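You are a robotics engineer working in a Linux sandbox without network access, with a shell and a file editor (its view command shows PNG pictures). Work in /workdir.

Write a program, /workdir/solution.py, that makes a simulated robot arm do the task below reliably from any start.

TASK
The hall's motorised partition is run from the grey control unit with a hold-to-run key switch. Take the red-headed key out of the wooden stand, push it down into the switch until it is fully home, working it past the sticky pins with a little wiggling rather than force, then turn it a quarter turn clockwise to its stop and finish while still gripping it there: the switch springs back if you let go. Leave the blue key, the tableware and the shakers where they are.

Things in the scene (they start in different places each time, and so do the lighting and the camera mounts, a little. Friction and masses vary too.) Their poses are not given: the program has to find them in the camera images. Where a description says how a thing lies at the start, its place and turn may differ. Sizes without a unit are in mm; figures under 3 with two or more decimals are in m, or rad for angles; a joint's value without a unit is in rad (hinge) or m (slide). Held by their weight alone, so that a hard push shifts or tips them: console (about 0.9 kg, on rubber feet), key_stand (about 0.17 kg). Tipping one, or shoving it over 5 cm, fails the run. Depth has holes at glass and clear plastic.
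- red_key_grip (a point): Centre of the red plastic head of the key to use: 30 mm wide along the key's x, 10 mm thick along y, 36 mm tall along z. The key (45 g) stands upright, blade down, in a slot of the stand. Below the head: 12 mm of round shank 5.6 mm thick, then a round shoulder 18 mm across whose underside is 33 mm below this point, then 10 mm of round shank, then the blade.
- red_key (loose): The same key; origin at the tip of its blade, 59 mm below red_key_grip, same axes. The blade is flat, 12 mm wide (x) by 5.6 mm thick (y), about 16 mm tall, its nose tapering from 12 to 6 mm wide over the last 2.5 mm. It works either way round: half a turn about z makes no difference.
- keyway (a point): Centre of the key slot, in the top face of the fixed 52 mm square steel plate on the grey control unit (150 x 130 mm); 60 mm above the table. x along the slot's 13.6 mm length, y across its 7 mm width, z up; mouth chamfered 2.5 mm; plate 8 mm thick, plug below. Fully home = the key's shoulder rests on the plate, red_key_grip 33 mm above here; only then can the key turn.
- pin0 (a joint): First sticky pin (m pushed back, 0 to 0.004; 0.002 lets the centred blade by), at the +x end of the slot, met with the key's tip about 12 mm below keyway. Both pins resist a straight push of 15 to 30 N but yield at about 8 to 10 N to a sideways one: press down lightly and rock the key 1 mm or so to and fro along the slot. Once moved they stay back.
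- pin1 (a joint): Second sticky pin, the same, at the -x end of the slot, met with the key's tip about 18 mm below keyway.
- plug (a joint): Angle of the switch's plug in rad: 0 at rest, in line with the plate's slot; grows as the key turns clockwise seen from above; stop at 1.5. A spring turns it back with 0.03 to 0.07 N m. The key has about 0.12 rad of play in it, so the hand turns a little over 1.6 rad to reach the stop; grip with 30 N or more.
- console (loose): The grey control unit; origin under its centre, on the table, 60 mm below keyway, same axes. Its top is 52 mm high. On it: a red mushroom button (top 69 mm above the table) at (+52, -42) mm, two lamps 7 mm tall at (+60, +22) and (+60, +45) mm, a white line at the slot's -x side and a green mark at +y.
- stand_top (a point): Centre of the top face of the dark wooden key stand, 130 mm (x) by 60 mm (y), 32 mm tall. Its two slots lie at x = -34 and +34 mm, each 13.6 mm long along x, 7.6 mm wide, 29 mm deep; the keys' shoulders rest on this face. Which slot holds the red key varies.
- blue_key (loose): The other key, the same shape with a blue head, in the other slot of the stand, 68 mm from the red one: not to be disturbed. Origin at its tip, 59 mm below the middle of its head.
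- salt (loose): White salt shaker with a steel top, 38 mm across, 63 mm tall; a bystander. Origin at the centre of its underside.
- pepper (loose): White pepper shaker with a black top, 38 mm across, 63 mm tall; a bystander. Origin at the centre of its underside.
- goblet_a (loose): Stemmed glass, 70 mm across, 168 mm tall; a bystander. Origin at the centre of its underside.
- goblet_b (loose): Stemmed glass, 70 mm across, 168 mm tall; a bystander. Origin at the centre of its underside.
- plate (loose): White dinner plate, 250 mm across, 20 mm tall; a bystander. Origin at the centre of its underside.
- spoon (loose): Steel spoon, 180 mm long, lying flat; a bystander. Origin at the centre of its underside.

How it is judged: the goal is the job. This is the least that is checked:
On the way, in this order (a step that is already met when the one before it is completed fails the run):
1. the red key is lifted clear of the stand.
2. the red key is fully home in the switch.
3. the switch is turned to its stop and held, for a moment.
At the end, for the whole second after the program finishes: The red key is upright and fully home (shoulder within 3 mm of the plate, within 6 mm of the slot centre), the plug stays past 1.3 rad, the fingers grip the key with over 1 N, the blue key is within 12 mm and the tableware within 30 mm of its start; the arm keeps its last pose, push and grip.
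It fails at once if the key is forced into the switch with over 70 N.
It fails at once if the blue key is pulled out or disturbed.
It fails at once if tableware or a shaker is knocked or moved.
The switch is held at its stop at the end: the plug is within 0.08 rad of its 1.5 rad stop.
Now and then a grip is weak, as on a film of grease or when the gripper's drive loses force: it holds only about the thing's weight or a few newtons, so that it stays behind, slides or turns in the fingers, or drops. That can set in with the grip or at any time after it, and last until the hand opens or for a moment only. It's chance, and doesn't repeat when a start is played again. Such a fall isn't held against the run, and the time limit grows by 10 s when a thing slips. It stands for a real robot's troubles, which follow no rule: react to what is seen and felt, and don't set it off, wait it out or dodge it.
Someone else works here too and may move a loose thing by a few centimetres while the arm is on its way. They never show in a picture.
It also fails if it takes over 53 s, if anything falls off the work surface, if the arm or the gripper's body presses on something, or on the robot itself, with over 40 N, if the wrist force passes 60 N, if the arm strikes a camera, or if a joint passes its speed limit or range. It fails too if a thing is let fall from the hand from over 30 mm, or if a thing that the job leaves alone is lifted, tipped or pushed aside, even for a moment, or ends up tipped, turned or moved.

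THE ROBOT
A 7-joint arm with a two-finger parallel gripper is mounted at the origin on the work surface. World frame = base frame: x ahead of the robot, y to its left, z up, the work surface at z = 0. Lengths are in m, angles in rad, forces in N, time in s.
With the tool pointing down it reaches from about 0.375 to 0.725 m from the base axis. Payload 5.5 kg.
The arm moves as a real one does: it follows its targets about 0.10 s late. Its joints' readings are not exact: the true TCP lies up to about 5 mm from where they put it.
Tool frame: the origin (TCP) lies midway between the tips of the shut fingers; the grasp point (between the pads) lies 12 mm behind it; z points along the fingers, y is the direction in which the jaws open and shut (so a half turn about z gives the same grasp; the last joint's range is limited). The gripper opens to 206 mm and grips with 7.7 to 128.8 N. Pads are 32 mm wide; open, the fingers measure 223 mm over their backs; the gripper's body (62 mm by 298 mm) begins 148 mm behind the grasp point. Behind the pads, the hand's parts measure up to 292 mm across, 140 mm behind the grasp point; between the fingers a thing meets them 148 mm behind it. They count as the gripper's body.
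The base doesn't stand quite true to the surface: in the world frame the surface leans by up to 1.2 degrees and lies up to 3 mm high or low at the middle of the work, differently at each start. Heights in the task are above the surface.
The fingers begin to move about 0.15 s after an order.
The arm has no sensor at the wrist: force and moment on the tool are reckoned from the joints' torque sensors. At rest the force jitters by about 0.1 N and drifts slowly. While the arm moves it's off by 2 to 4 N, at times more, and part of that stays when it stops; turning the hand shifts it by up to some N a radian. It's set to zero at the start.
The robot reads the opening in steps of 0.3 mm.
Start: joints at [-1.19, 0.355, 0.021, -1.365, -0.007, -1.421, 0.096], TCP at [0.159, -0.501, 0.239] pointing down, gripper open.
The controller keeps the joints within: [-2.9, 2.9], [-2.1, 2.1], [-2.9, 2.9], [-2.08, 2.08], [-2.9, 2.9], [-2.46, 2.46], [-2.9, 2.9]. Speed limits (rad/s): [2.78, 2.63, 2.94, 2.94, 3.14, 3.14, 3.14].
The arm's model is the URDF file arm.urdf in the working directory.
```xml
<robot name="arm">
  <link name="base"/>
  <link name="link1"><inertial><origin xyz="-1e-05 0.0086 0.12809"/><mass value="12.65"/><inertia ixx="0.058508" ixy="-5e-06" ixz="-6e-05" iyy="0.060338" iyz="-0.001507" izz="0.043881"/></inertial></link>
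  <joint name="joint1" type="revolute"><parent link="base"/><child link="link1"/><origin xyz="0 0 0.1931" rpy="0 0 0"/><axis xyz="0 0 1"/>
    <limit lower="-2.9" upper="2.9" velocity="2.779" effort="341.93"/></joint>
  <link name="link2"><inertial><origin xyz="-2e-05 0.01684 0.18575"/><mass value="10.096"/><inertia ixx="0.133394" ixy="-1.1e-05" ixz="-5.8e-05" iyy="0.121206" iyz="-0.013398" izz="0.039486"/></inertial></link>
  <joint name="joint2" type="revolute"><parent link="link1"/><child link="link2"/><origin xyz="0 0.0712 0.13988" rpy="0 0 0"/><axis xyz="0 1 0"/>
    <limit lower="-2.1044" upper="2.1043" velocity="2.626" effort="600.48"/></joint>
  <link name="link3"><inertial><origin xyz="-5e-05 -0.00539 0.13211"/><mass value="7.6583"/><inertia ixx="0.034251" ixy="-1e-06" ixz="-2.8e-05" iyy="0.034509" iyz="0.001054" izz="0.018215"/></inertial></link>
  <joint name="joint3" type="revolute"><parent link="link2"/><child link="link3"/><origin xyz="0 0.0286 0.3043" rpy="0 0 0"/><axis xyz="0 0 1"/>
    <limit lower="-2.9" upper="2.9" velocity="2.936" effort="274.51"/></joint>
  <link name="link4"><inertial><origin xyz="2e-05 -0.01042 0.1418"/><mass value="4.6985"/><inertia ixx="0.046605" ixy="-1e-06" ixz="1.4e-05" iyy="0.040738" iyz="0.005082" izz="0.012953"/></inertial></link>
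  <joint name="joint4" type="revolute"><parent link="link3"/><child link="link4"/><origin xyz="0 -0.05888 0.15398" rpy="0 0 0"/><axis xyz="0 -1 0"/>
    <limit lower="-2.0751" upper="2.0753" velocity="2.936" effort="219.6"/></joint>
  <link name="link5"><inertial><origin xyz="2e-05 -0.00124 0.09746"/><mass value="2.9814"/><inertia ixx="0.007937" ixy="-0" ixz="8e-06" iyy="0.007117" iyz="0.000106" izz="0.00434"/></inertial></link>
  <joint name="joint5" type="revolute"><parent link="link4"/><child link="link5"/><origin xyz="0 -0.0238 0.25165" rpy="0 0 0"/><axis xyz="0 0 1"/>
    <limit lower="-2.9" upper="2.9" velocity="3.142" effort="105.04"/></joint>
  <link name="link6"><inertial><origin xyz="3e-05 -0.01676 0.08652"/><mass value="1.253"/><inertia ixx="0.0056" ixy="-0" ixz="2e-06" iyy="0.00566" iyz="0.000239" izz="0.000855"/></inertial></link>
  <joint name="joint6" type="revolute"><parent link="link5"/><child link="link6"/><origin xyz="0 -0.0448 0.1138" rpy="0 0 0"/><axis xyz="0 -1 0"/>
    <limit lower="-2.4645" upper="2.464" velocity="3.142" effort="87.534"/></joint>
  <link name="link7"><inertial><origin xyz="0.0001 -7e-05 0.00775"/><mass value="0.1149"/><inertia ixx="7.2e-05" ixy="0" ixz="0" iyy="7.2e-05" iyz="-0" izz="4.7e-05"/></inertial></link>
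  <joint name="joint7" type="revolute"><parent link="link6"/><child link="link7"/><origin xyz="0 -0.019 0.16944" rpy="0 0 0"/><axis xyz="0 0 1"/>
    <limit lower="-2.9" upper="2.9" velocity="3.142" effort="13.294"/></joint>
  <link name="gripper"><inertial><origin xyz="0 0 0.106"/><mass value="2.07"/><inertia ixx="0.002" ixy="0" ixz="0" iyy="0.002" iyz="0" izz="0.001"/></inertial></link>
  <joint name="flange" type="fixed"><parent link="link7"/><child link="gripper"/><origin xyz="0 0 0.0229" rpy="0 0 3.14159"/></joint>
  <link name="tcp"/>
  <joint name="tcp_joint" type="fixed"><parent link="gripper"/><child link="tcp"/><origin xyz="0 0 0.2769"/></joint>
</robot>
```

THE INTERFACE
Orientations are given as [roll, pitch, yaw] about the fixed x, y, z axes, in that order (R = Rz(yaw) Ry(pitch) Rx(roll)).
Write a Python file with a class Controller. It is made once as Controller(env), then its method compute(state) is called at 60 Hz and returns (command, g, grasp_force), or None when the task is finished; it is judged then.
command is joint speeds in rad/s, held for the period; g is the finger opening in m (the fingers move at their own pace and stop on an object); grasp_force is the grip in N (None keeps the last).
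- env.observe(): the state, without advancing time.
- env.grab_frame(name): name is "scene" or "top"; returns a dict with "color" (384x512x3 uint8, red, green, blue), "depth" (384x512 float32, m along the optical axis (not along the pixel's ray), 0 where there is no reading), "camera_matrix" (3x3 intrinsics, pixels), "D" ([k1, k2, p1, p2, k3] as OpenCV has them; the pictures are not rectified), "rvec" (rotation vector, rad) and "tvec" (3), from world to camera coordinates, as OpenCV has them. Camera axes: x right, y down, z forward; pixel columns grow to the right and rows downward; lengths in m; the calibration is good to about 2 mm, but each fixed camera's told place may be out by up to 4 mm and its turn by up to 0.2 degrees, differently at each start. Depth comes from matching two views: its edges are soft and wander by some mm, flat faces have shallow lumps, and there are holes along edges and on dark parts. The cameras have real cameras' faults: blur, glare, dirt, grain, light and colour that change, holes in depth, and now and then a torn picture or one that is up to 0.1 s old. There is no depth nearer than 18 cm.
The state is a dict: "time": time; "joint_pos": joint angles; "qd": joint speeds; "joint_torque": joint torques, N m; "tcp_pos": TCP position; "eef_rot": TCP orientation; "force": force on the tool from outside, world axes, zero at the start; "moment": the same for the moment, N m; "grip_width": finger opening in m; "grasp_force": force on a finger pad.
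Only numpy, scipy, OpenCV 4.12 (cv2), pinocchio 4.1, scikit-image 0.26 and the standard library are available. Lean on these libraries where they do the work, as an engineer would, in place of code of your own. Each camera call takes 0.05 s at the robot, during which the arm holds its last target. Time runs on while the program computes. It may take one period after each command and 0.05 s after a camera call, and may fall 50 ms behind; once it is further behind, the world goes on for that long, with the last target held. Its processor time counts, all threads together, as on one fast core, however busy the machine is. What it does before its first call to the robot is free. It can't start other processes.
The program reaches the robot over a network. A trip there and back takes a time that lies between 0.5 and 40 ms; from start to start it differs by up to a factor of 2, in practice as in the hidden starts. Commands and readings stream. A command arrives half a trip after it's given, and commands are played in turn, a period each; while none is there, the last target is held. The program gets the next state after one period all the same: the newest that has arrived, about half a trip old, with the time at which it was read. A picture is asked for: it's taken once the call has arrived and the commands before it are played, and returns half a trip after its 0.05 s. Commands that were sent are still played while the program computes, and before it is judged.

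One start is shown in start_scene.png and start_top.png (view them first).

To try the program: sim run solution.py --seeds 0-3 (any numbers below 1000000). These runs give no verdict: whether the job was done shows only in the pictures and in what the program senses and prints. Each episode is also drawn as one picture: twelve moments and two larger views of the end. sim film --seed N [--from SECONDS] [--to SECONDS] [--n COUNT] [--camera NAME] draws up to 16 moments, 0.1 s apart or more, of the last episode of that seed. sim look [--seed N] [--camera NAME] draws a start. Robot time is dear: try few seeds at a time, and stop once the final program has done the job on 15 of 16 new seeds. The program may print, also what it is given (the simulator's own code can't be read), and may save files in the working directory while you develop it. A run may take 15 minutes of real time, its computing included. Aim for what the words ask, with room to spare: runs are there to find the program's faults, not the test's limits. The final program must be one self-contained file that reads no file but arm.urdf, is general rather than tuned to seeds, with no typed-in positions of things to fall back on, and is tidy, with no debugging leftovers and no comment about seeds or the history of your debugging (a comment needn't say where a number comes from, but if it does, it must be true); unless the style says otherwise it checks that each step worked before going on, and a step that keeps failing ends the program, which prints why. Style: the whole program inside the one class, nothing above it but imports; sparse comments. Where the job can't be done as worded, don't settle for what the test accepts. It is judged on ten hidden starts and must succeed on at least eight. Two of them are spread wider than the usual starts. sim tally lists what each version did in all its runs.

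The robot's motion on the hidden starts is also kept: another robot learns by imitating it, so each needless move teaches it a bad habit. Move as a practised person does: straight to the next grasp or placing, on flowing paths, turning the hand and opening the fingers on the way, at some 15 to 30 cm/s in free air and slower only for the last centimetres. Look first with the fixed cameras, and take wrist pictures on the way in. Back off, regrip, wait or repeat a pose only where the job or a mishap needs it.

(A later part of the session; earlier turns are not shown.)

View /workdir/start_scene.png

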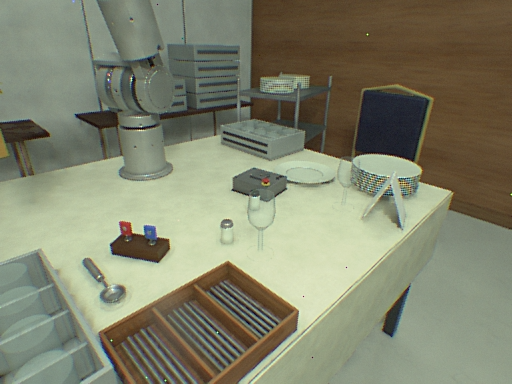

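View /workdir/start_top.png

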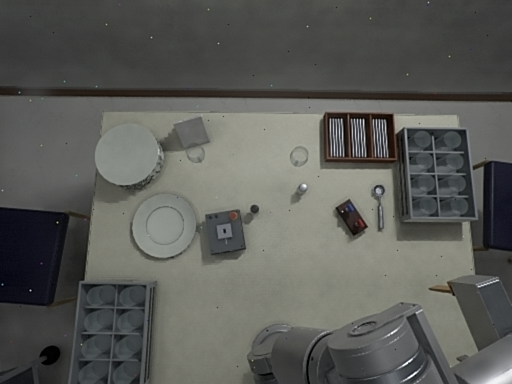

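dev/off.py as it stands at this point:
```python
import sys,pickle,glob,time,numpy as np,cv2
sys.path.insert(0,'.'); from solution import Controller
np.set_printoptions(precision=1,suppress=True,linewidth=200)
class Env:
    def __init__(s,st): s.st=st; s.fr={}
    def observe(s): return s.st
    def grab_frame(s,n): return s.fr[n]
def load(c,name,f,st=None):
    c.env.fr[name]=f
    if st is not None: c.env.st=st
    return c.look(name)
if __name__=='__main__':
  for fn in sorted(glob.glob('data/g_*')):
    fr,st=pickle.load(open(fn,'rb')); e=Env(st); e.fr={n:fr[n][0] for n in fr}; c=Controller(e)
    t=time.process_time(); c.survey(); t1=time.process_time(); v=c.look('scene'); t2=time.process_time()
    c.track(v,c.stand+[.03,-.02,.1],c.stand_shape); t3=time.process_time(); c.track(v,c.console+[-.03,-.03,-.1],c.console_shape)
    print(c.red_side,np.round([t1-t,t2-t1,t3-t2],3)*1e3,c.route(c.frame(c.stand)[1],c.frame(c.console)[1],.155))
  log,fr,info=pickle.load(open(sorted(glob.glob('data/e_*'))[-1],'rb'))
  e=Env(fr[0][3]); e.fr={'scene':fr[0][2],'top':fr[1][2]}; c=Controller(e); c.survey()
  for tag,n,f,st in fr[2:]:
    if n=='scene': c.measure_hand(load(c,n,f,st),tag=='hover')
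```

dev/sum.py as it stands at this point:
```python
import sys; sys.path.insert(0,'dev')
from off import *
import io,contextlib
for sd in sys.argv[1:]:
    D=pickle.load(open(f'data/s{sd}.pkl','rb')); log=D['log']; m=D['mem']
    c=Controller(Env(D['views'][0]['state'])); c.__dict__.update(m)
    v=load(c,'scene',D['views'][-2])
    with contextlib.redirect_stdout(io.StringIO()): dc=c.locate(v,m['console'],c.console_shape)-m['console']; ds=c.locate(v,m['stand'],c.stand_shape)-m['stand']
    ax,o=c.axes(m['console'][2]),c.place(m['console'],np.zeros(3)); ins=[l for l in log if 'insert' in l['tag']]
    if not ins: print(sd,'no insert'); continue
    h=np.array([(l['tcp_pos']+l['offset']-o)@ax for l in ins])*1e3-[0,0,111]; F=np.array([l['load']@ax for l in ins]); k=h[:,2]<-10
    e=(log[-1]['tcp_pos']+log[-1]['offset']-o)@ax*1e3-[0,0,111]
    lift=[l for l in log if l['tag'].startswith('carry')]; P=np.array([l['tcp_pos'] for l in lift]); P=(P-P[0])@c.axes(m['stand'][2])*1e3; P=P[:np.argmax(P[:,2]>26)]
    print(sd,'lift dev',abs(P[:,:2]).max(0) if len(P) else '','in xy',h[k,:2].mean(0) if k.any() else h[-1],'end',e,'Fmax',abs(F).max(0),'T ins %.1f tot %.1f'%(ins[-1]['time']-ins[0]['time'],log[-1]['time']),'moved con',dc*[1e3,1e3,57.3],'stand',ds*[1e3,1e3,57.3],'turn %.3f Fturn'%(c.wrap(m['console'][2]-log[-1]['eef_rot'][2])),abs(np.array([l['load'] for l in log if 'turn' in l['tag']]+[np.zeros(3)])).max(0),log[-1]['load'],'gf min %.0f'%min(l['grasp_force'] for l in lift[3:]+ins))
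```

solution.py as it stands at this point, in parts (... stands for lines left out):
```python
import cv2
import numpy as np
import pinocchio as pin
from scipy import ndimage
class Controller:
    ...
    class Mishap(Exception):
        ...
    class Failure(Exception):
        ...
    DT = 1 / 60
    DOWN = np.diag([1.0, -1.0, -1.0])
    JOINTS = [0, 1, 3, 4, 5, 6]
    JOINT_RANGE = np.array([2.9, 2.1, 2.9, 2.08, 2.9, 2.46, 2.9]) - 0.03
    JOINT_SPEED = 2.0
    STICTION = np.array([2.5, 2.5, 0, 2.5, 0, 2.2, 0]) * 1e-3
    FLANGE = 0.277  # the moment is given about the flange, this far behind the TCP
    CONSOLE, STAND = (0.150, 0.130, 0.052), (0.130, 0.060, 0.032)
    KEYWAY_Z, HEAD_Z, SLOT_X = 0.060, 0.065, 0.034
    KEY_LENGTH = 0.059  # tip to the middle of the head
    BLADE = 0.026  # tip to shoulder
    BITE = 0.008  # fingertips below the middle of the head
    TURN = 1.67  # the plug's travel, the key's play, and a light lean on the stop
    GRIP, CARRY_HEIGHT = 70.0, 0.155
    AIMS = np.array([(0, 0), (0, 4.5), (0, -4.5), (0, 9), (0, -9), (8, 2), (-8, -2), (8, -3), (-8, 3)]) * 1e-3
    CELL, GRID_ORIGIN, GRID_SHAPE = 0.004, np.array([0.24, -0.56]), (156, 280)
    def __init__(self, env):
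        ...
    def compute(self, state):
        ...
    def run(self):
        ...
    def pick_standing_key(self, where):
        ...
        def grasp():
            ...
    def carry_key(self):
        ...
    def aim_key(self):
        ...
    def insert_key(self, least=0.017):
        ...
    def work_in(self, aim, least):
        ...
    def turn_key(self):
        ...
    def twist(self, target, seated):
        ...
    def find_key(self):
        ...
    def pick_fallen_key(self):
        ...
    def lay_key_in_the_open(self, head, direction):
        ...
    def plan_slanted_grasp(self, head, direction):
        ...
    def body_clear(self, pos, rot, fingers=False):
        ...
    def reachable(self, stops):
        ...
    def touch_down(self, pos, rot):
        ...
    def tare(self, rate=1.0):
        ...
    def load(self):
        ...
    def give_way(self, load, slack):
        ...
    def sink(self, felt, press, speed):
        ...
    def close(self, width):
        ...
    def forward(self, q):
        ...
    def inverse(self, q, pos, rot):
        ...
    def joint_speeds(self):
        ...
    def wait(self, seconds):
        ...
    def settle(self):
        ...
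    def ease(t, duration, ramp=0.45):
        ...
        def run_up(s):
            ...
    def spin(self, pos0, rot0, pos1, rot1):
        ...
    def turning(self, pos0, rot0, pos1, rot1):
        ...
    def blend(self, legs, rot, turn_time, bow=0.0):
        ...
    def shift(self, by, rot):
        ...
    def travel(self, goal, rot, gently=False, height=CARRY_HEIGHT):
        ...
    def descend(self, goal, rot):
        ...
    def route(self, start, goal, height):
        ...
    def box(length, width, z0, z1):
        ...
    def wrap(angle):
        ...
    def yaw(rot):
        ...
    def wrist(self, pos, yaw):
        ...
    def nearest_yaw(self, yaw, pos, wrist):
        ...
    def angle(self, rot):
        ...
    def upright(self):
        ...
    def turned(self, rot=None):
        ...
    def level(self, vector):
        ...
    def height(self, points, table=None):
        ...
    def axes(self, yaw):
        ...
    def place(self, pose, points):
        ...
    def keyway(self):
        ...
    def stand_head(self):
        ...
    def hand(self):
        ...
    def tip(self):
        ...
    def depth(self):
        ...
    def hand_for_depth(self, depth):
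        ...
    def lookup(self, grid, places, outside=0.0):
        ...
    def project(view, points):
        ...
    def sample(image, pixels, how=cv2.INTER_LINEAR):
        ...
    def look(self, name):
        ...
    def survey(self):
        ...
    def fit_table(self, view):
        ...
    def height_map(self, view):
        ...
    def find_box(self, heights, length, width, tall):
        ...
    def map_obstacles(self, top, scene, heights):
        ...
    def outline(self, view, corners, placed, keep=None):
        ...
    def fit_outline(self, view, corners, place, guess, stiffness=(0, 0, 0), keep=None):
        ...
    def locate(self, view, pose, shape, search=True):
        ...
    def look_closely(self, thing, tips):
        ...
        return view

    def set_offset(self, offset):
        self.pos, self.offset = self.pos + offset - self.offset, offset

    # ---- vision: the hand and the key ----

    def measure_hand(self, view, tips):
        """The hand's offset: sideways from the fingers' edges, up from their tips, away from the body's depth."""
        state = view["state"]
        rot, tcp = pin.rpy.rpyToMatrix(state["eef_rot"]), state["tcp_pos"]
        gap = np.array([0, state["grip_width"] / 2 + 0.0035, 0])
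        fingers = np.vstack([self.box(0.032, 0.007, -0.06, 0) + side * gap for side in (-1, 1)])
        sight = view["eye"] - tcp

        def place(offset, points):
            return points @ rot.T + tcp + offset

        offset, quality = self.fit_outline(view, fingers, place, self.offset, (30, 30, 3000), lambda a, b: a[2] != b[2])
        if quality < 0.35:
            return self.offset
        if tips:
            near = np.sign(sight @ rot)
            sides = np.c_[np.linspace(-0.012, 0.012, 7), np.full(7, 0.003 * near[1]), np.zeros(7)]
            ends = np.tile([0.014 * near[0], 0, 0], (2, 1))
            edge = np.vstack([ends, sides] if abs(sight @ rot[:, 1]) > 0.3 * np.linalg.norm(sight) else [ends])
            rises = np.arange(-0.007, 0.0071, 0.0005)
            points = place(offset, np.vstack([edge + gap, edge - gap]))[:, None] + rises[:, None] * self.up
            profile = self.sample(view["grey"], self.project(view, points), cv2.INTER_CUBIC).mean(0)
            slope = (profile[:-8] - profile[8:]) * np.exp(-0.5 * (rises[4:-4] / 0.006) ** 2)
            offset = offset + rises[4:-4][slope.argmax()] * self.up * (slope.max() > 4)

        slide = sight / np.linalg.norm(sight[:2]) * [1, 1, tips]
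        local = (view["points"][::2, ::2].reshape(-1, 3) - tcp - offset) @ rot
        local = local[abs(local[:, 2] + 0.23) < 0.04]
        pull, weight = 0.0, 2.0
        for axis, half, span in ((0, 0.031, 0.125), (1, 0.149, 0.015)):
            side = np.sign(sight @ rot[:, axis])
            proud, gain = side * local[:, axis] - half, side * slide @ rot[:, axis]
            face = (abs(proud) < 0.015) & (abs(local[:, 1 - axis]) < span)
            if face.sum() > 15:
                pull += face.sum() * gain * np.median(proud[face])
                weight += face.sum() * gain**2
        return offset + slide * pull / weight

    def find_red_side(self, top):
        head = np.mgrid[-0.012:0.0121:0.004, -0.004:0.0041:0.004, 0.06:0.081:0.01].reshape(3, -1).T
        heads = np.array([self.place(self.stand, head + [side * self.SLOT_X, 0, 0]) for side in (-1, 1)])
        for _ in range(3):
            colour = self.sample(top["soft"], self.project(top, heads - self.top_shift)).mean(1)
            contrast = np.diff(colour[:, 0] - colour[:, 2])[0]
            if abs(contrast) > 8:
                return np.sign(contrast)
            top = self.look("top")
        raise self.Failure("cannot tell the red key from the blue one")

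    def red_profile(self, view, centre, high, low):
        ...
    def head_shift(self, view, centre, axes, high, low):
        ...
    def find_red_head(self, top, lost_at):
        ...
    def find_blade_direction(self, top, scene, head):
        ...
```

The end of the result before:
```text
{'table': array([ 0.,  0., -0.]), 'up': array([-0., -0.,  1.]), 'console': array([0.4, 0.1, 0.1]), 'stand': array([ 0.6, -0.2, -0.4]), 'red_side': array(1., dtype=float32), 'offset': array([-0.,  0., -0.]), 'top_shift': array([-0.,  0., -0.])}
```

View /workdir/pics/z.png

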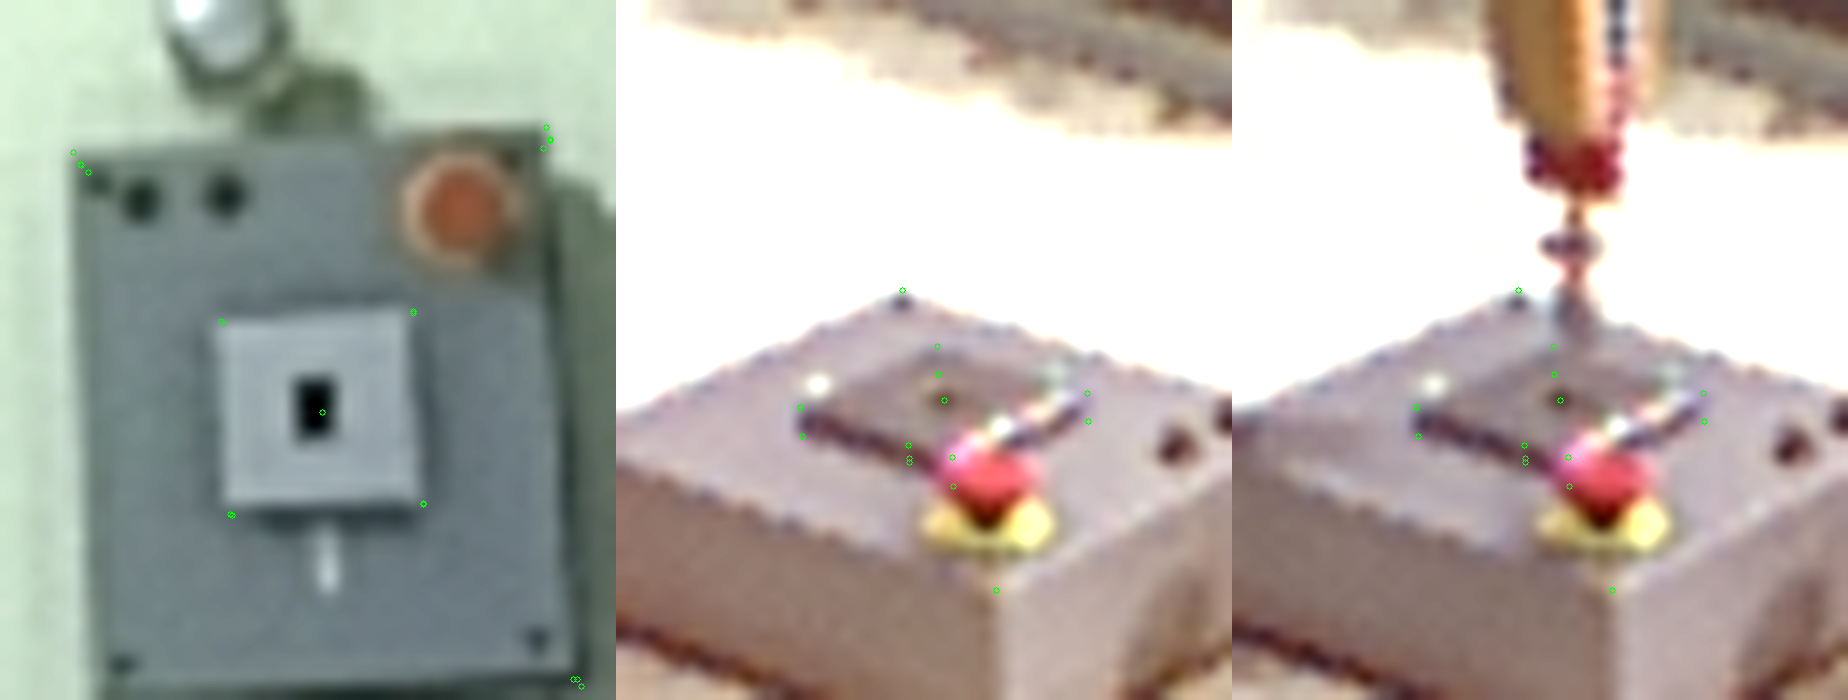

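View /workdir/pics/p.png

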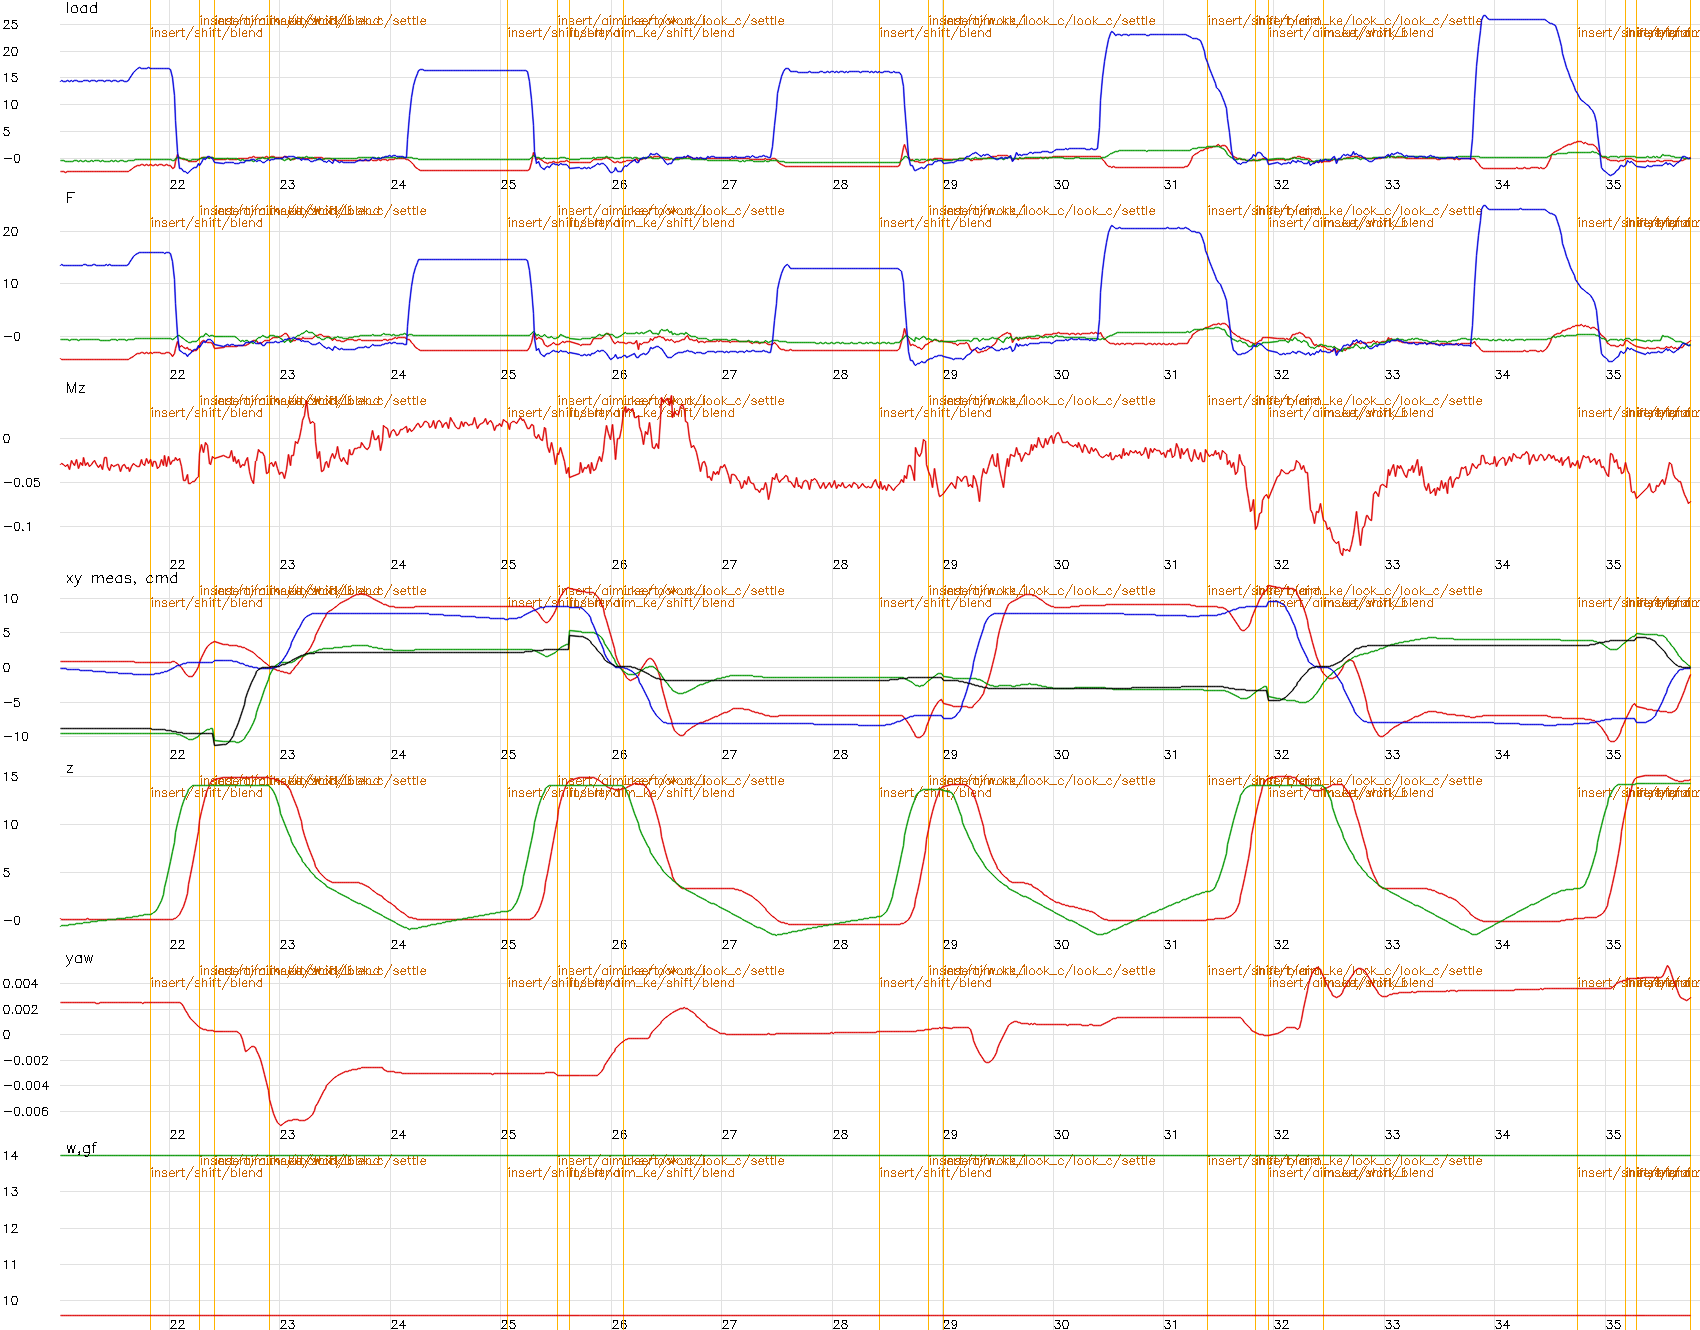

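```bash
cd /workdir; python - <<'E'
exec(open('dev/ed.py').read())
a=s.index("    def measure_hand"); b=s.index("    def find_red_side")
s=s[:a]+'''    def measure_hand(self, view):
        """The hand's offset: up from the body's long edges, sideways from the fingers', away from the body's depth."""
        state = view["state"]
        rot, tcp = pin.rpy.rpyToMatrix(state["eef_rot"]), state["tcp_pos"]
        sight = view["eye"] - tcp
        near = np.sign(sight @ rot)
        offset = self.offset.copy()

        def place(shift, points):
            return points @ rot.T + tcp + shift

        if not self.hand_seen and abs(sight @ rot[:, 0]) > 0.2 * np.linalg.norm(sight):
            # The body's side has a lit top above it and a dark rail below.
            edges = np.array([[near[0] * self.BODY[0], y, z] for y in np.arange(-0.13, 0.131, 0.005) for z in (-0.277, -0.170)])
            rises = np.arange(-0.008, 0.0081, 0.0005)
            points = place(offset, edges)[:, None] + rises[:, None] * self.up
            profile = np.log(self.sample(view["grey"], self.project(view, points)) + 10)
            slope = np.clip(profile[:, 8:] - profile[:, :-8], -0.3, 0.3).mean(0)
            offset += rises[4:-4][slope.argmax()] * self.up

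        gap = np.array([0, state["grip_width"] / 2 + 0.004, 0])
        fingers = np.vstack([self.box(0.032, 0.008, -0.06, 0) + side * gap for side in (-1, 1)])
        dark_fingers = dict(view, grey=view["grey"] - self.K * (view["soft"][..., 0] - view["soft"][..., 2]))
        offset, quality = self.fit_outline(dark_fingers, fingers, place, offset, (30, 30, 3000), lambda a, b: a[2] != b[2])
        self.Q=quality
        if quality < 0.35:
            return self.offset

        slide = sight * [1, 1, 0] / np.linalg.norm(sight[:2])
        local = (view["points"][::2, ::2].reshape(-1, 3) - tcp - offset) @ rot
        local = local[abs(local[:, 2] + 0.225) < 0.035]
        pull, weight = 0.0, 2.0
        for axis, span in ((0, 0.125), (1, 0.015)):
            proud, gain = near[axis] * local[:, axis] - self.BODY[axis], near[axis] * slide @ rot[:, axis]
            face = (abs(proud) < 0.015) & (abs(local[:, 1 - axis]) < span)
            if face.sum() > 15:
                pull += face.sum() * gain * np.median(proud[face])
                weight += face.sum() * gain**2
        return offset + slide * pull / weight

'''+s[b:]
rep("    FLANGE =","    BODY = (0.029, 0.149)  # from the hand's axis to the faces of the gripper's body\n    FLANGE =")
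save()
E
cat > dev/off3.py <<'E'
import sys; sys.path.insert(0,'dev')
from off import *
for sd in range(8):
    D=pickle.load(open(f'data/s{sd}.pkl','rb')); c=Controller(Env(D['views'][0]['state'])); c.__dict__.update(D['mem'])
    V=[w for w in D['views'] if w['name']=='scene' and 'red_side' in w['mem'] and w['state']['tcp_pos'][0]>.3]
    for K in(0,.7,1.5):
        c.K=K; c.hand_seen=False; c.offset=np.array([0,0,.8*c.table@[.55,0,1]]); z0=c.offset[2]; out=[]
        for w in V[:5]:
            c.offset=c.measure_hand(load(c,'scene',w,w['state'])); out.append(str(c.offset[:2 if c.hand_seen else 3]*1e3)+'%.2f'%c.Q); c.hand_seen=True
        print(sd,K,'z0 %.1f'%(z0*1e3),*out)
E
python dev/off3.py
```

```text
0 0 z0 5.8 [1.3 2.  4.3]1.00 [0.9 1.9]1.00 [1.  2.6]0.73 [1.1 2.2]0.70
0 0.7 z0 5.8 [1.3 2.3 4.3]1.00 [0.8 1.7]1.00 [0.6 2.5]0.73 [0.8 2.2]0.70
0 1.5 z0 5.8 [1.2 2.6 4.3]1.00 [0.7 1.5]1.00 [0.1 2.4]0.70 [0.4 2.1]0.73
1 0 z0 -0.2 [ 4.4  1.  -4.2]0.67 [1.3 1.4]0.97 [3.3 0.7]0.74 [3.4 0.6]0.77
1 0.7 z0 -0.2 [ 4.5  1.5 -4.2]0.76 [1.3 1.4]0.94 [3.2 0.7]0.74 [3.4 0.5]0.74
1 1.5 z0 -0.2 [ 4.5  2.  -4.2]0.82 [1.1 1.2]0.94 [2.9 0.6]0.55 [3.  0.4]0.65
2 0 z0 -0.6 [ 4.2  2.4 -1.1]1.00 [2.4 2. ]1.00 [2.7 2.2]0.90 [2.8 1.9]0.90
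2 0.7 z0 -0.6 [ 4.5  2.8 -1.1]1.00 [2.4 1.8]1.00 [2.4 2.1]0.97 [2.6 1.9]0.93
2 1.5 z0 -0.6 [ 4.7  3.2 -1.1]1.00 [2.3 1.7]1.00 [2. 2.]1.00 [2.3 1.7]0.97
3 0 z0 -4.7 [ 1.3  3.8 -1.7]1.00 [-2.4  0.9]0.89 [-1.6  0.3]0.86 [-1.2 -0.6]0.89 [-1.6  0.2]0.79
3 0.7 z0 -4.7 [ 1.5  4.2 -1.7]0.95 [-2.4  0.1]0.86 [-1.6 -0.4]0.82 [-1.2 -1.1]0.86 [-1.6  0.3]0.79
3 1.5 z0 -4.7 [ 1.7  4.8 -1.7]0.90 [-2.4 -0.4]0.71 [-1.7 -1.1]0.71 [-1.7 -1.1]0.11 [-1.7  0.7]0.75
4 0 z0 6.6 [3.1 2.1 2.1]1.00 [2.6 1.2]0.91 [3.6 1.1]0.97 [0.9 1. ]0.89 [1.4 1.6]0.97
4 0.7 z0 6.6 [3.2 2.5 2.1]1.00 [2.7 1.6]1.00 [3.8 1.4]1.00 [1.  1.1]0.94 [1.5 1.7]0.97
4 1.5 z0 6.6 [3.4 2.7 2.1]1.00 [2.9 2.1]1.00 [4.  1.8]1.00 [1.1 1.3]0.97 [1.5 1.7]1.00
5 0 z0 -1.7 [ 3.9  1.7 -0.2]0.95 [1.7 2. ]1.00 [2.2 2.1]0.97 [1.7 1.7]1.00 [2.2 1.6]0.71
5 0.7 z0 -1.7 [ 4.2  2.2 -0.2]0.95 [1.7 1.9]1.00 [2.1 1.9]0.97 [1.6 1.4]1.00 [1.7 1.6]0.68
5 1.5 z0 -1.7 [ 4.6  2.9 -0.2]0.90 [1.7 1.9]1.00 [2.  1.4]0.97 [1.4 1. ]1.00 [1.4 1.6]0.74
6 0 z0 2.6 [3.6 2.7 0.1]0.72 [0.4 3.4]0.89 [0.4 3.7]0.93 [0.7 2.7]1.00 [0.5 2.9]1.00
6 0.7 z0 2.6 [3.7 3.  0.1]0.92 [0.4 3.5]0.93 [0.4 3.8]0.89 [0.5 2.7]1.00 [0.1 2.9]1.00
6 1.5 z0 2.6 [3.7 3.3 0.1]0.89 [0.5 3.8]0.86 [0.4 4. ]0.89 [-0.2  2.6]1.00 [-0.5  2.8]1.00
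7 0 z0 2.2 [ 5.   1.6 -1.3]1.00 [4.4 1.1]0.79 [4.9 1.3]0.94 [5.4 0.8]0.94
7 0.7 z0 2.2 [ 5.   2.  -1.3]0.97 [4.5 1.3]0.74 [5.  1.4]0.97 [5.5 0.8]0.97
7 1.5 z0 2.2 [ 5.   2.7 -1.3]0.97 [4.6 1.8]0.59 [5.2 1.4]0.97 [5.6 0.8]0.97
```

```bash
cd /workdir; cat > dev/v8.py <<'E'
import sys; sys.path.insert(0,'dev')
from off import *
import pinocchio as pin
rows=[]
for sd,ks in((3,(0,1,2,3)),(1,(0,1,2,3)),(6,(0,1,2,3))):
    D=pickle.load(open(f'data/s{sd}.pkl','rb')); c=Controller(Env(D['views'][0]['state'])); c.__dict__.update(D['mem']); row=[]
    V=[w for w in D['views'] if w['name']=='scene' and 'red_side' in w['mem']]
    for k in ks:
        w=V[k]; st=w['state']; v=load(c,'scene',w,st); R=pin.rpy.rpyToMatrix(st['eef_rot']); L=(v['points']-st['tcp_pos'])@R; near=np.sign((v['eye']-st['tcp_pos'])@R)
        d=np.maximum(near[0]*L[...,0]-.029,near[1]*L[...,1]-.149)
        zz=cv2.applyColorMap(np.clip((d+.015)/.03*255,0,255).astype(np.uint8),cv2.COLORMAP_TURBO); zz[w['depth']==0]=0
        uv=c.project(v,st['tcp_pos']+[0,0,.22]); o=np.maximum(uv-[80,35],0).astype(int); sl=np.s_[o[1]:o[1]+70,o[0]:o[0]+160]
        row.append(np.vstack([w['color'][sl][...,::-1],zz[sl]]))
    rows.append(np.hstack(row))
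    if sd==3:
        v=load(c,'scene',V[1]); h=c.height(v['points']); zz=cv2.applyColorMap(np.clip((h+.01)/.02*255,0,255).astype(np.uint8),cv2.COLORMAP_TURBO); cv2.imwrite('pics/z2.png',cv2.resize(zz,None,fx=2,fy=2))
cv2.imwrite('pics/z.png',cv2.resize(np.vstack(rows),None,fx=3,fy=3,interpolation=0))
E
python dev/v8.py
```

View /workdir/pics/z.png

View /workdir/pics/z2.png

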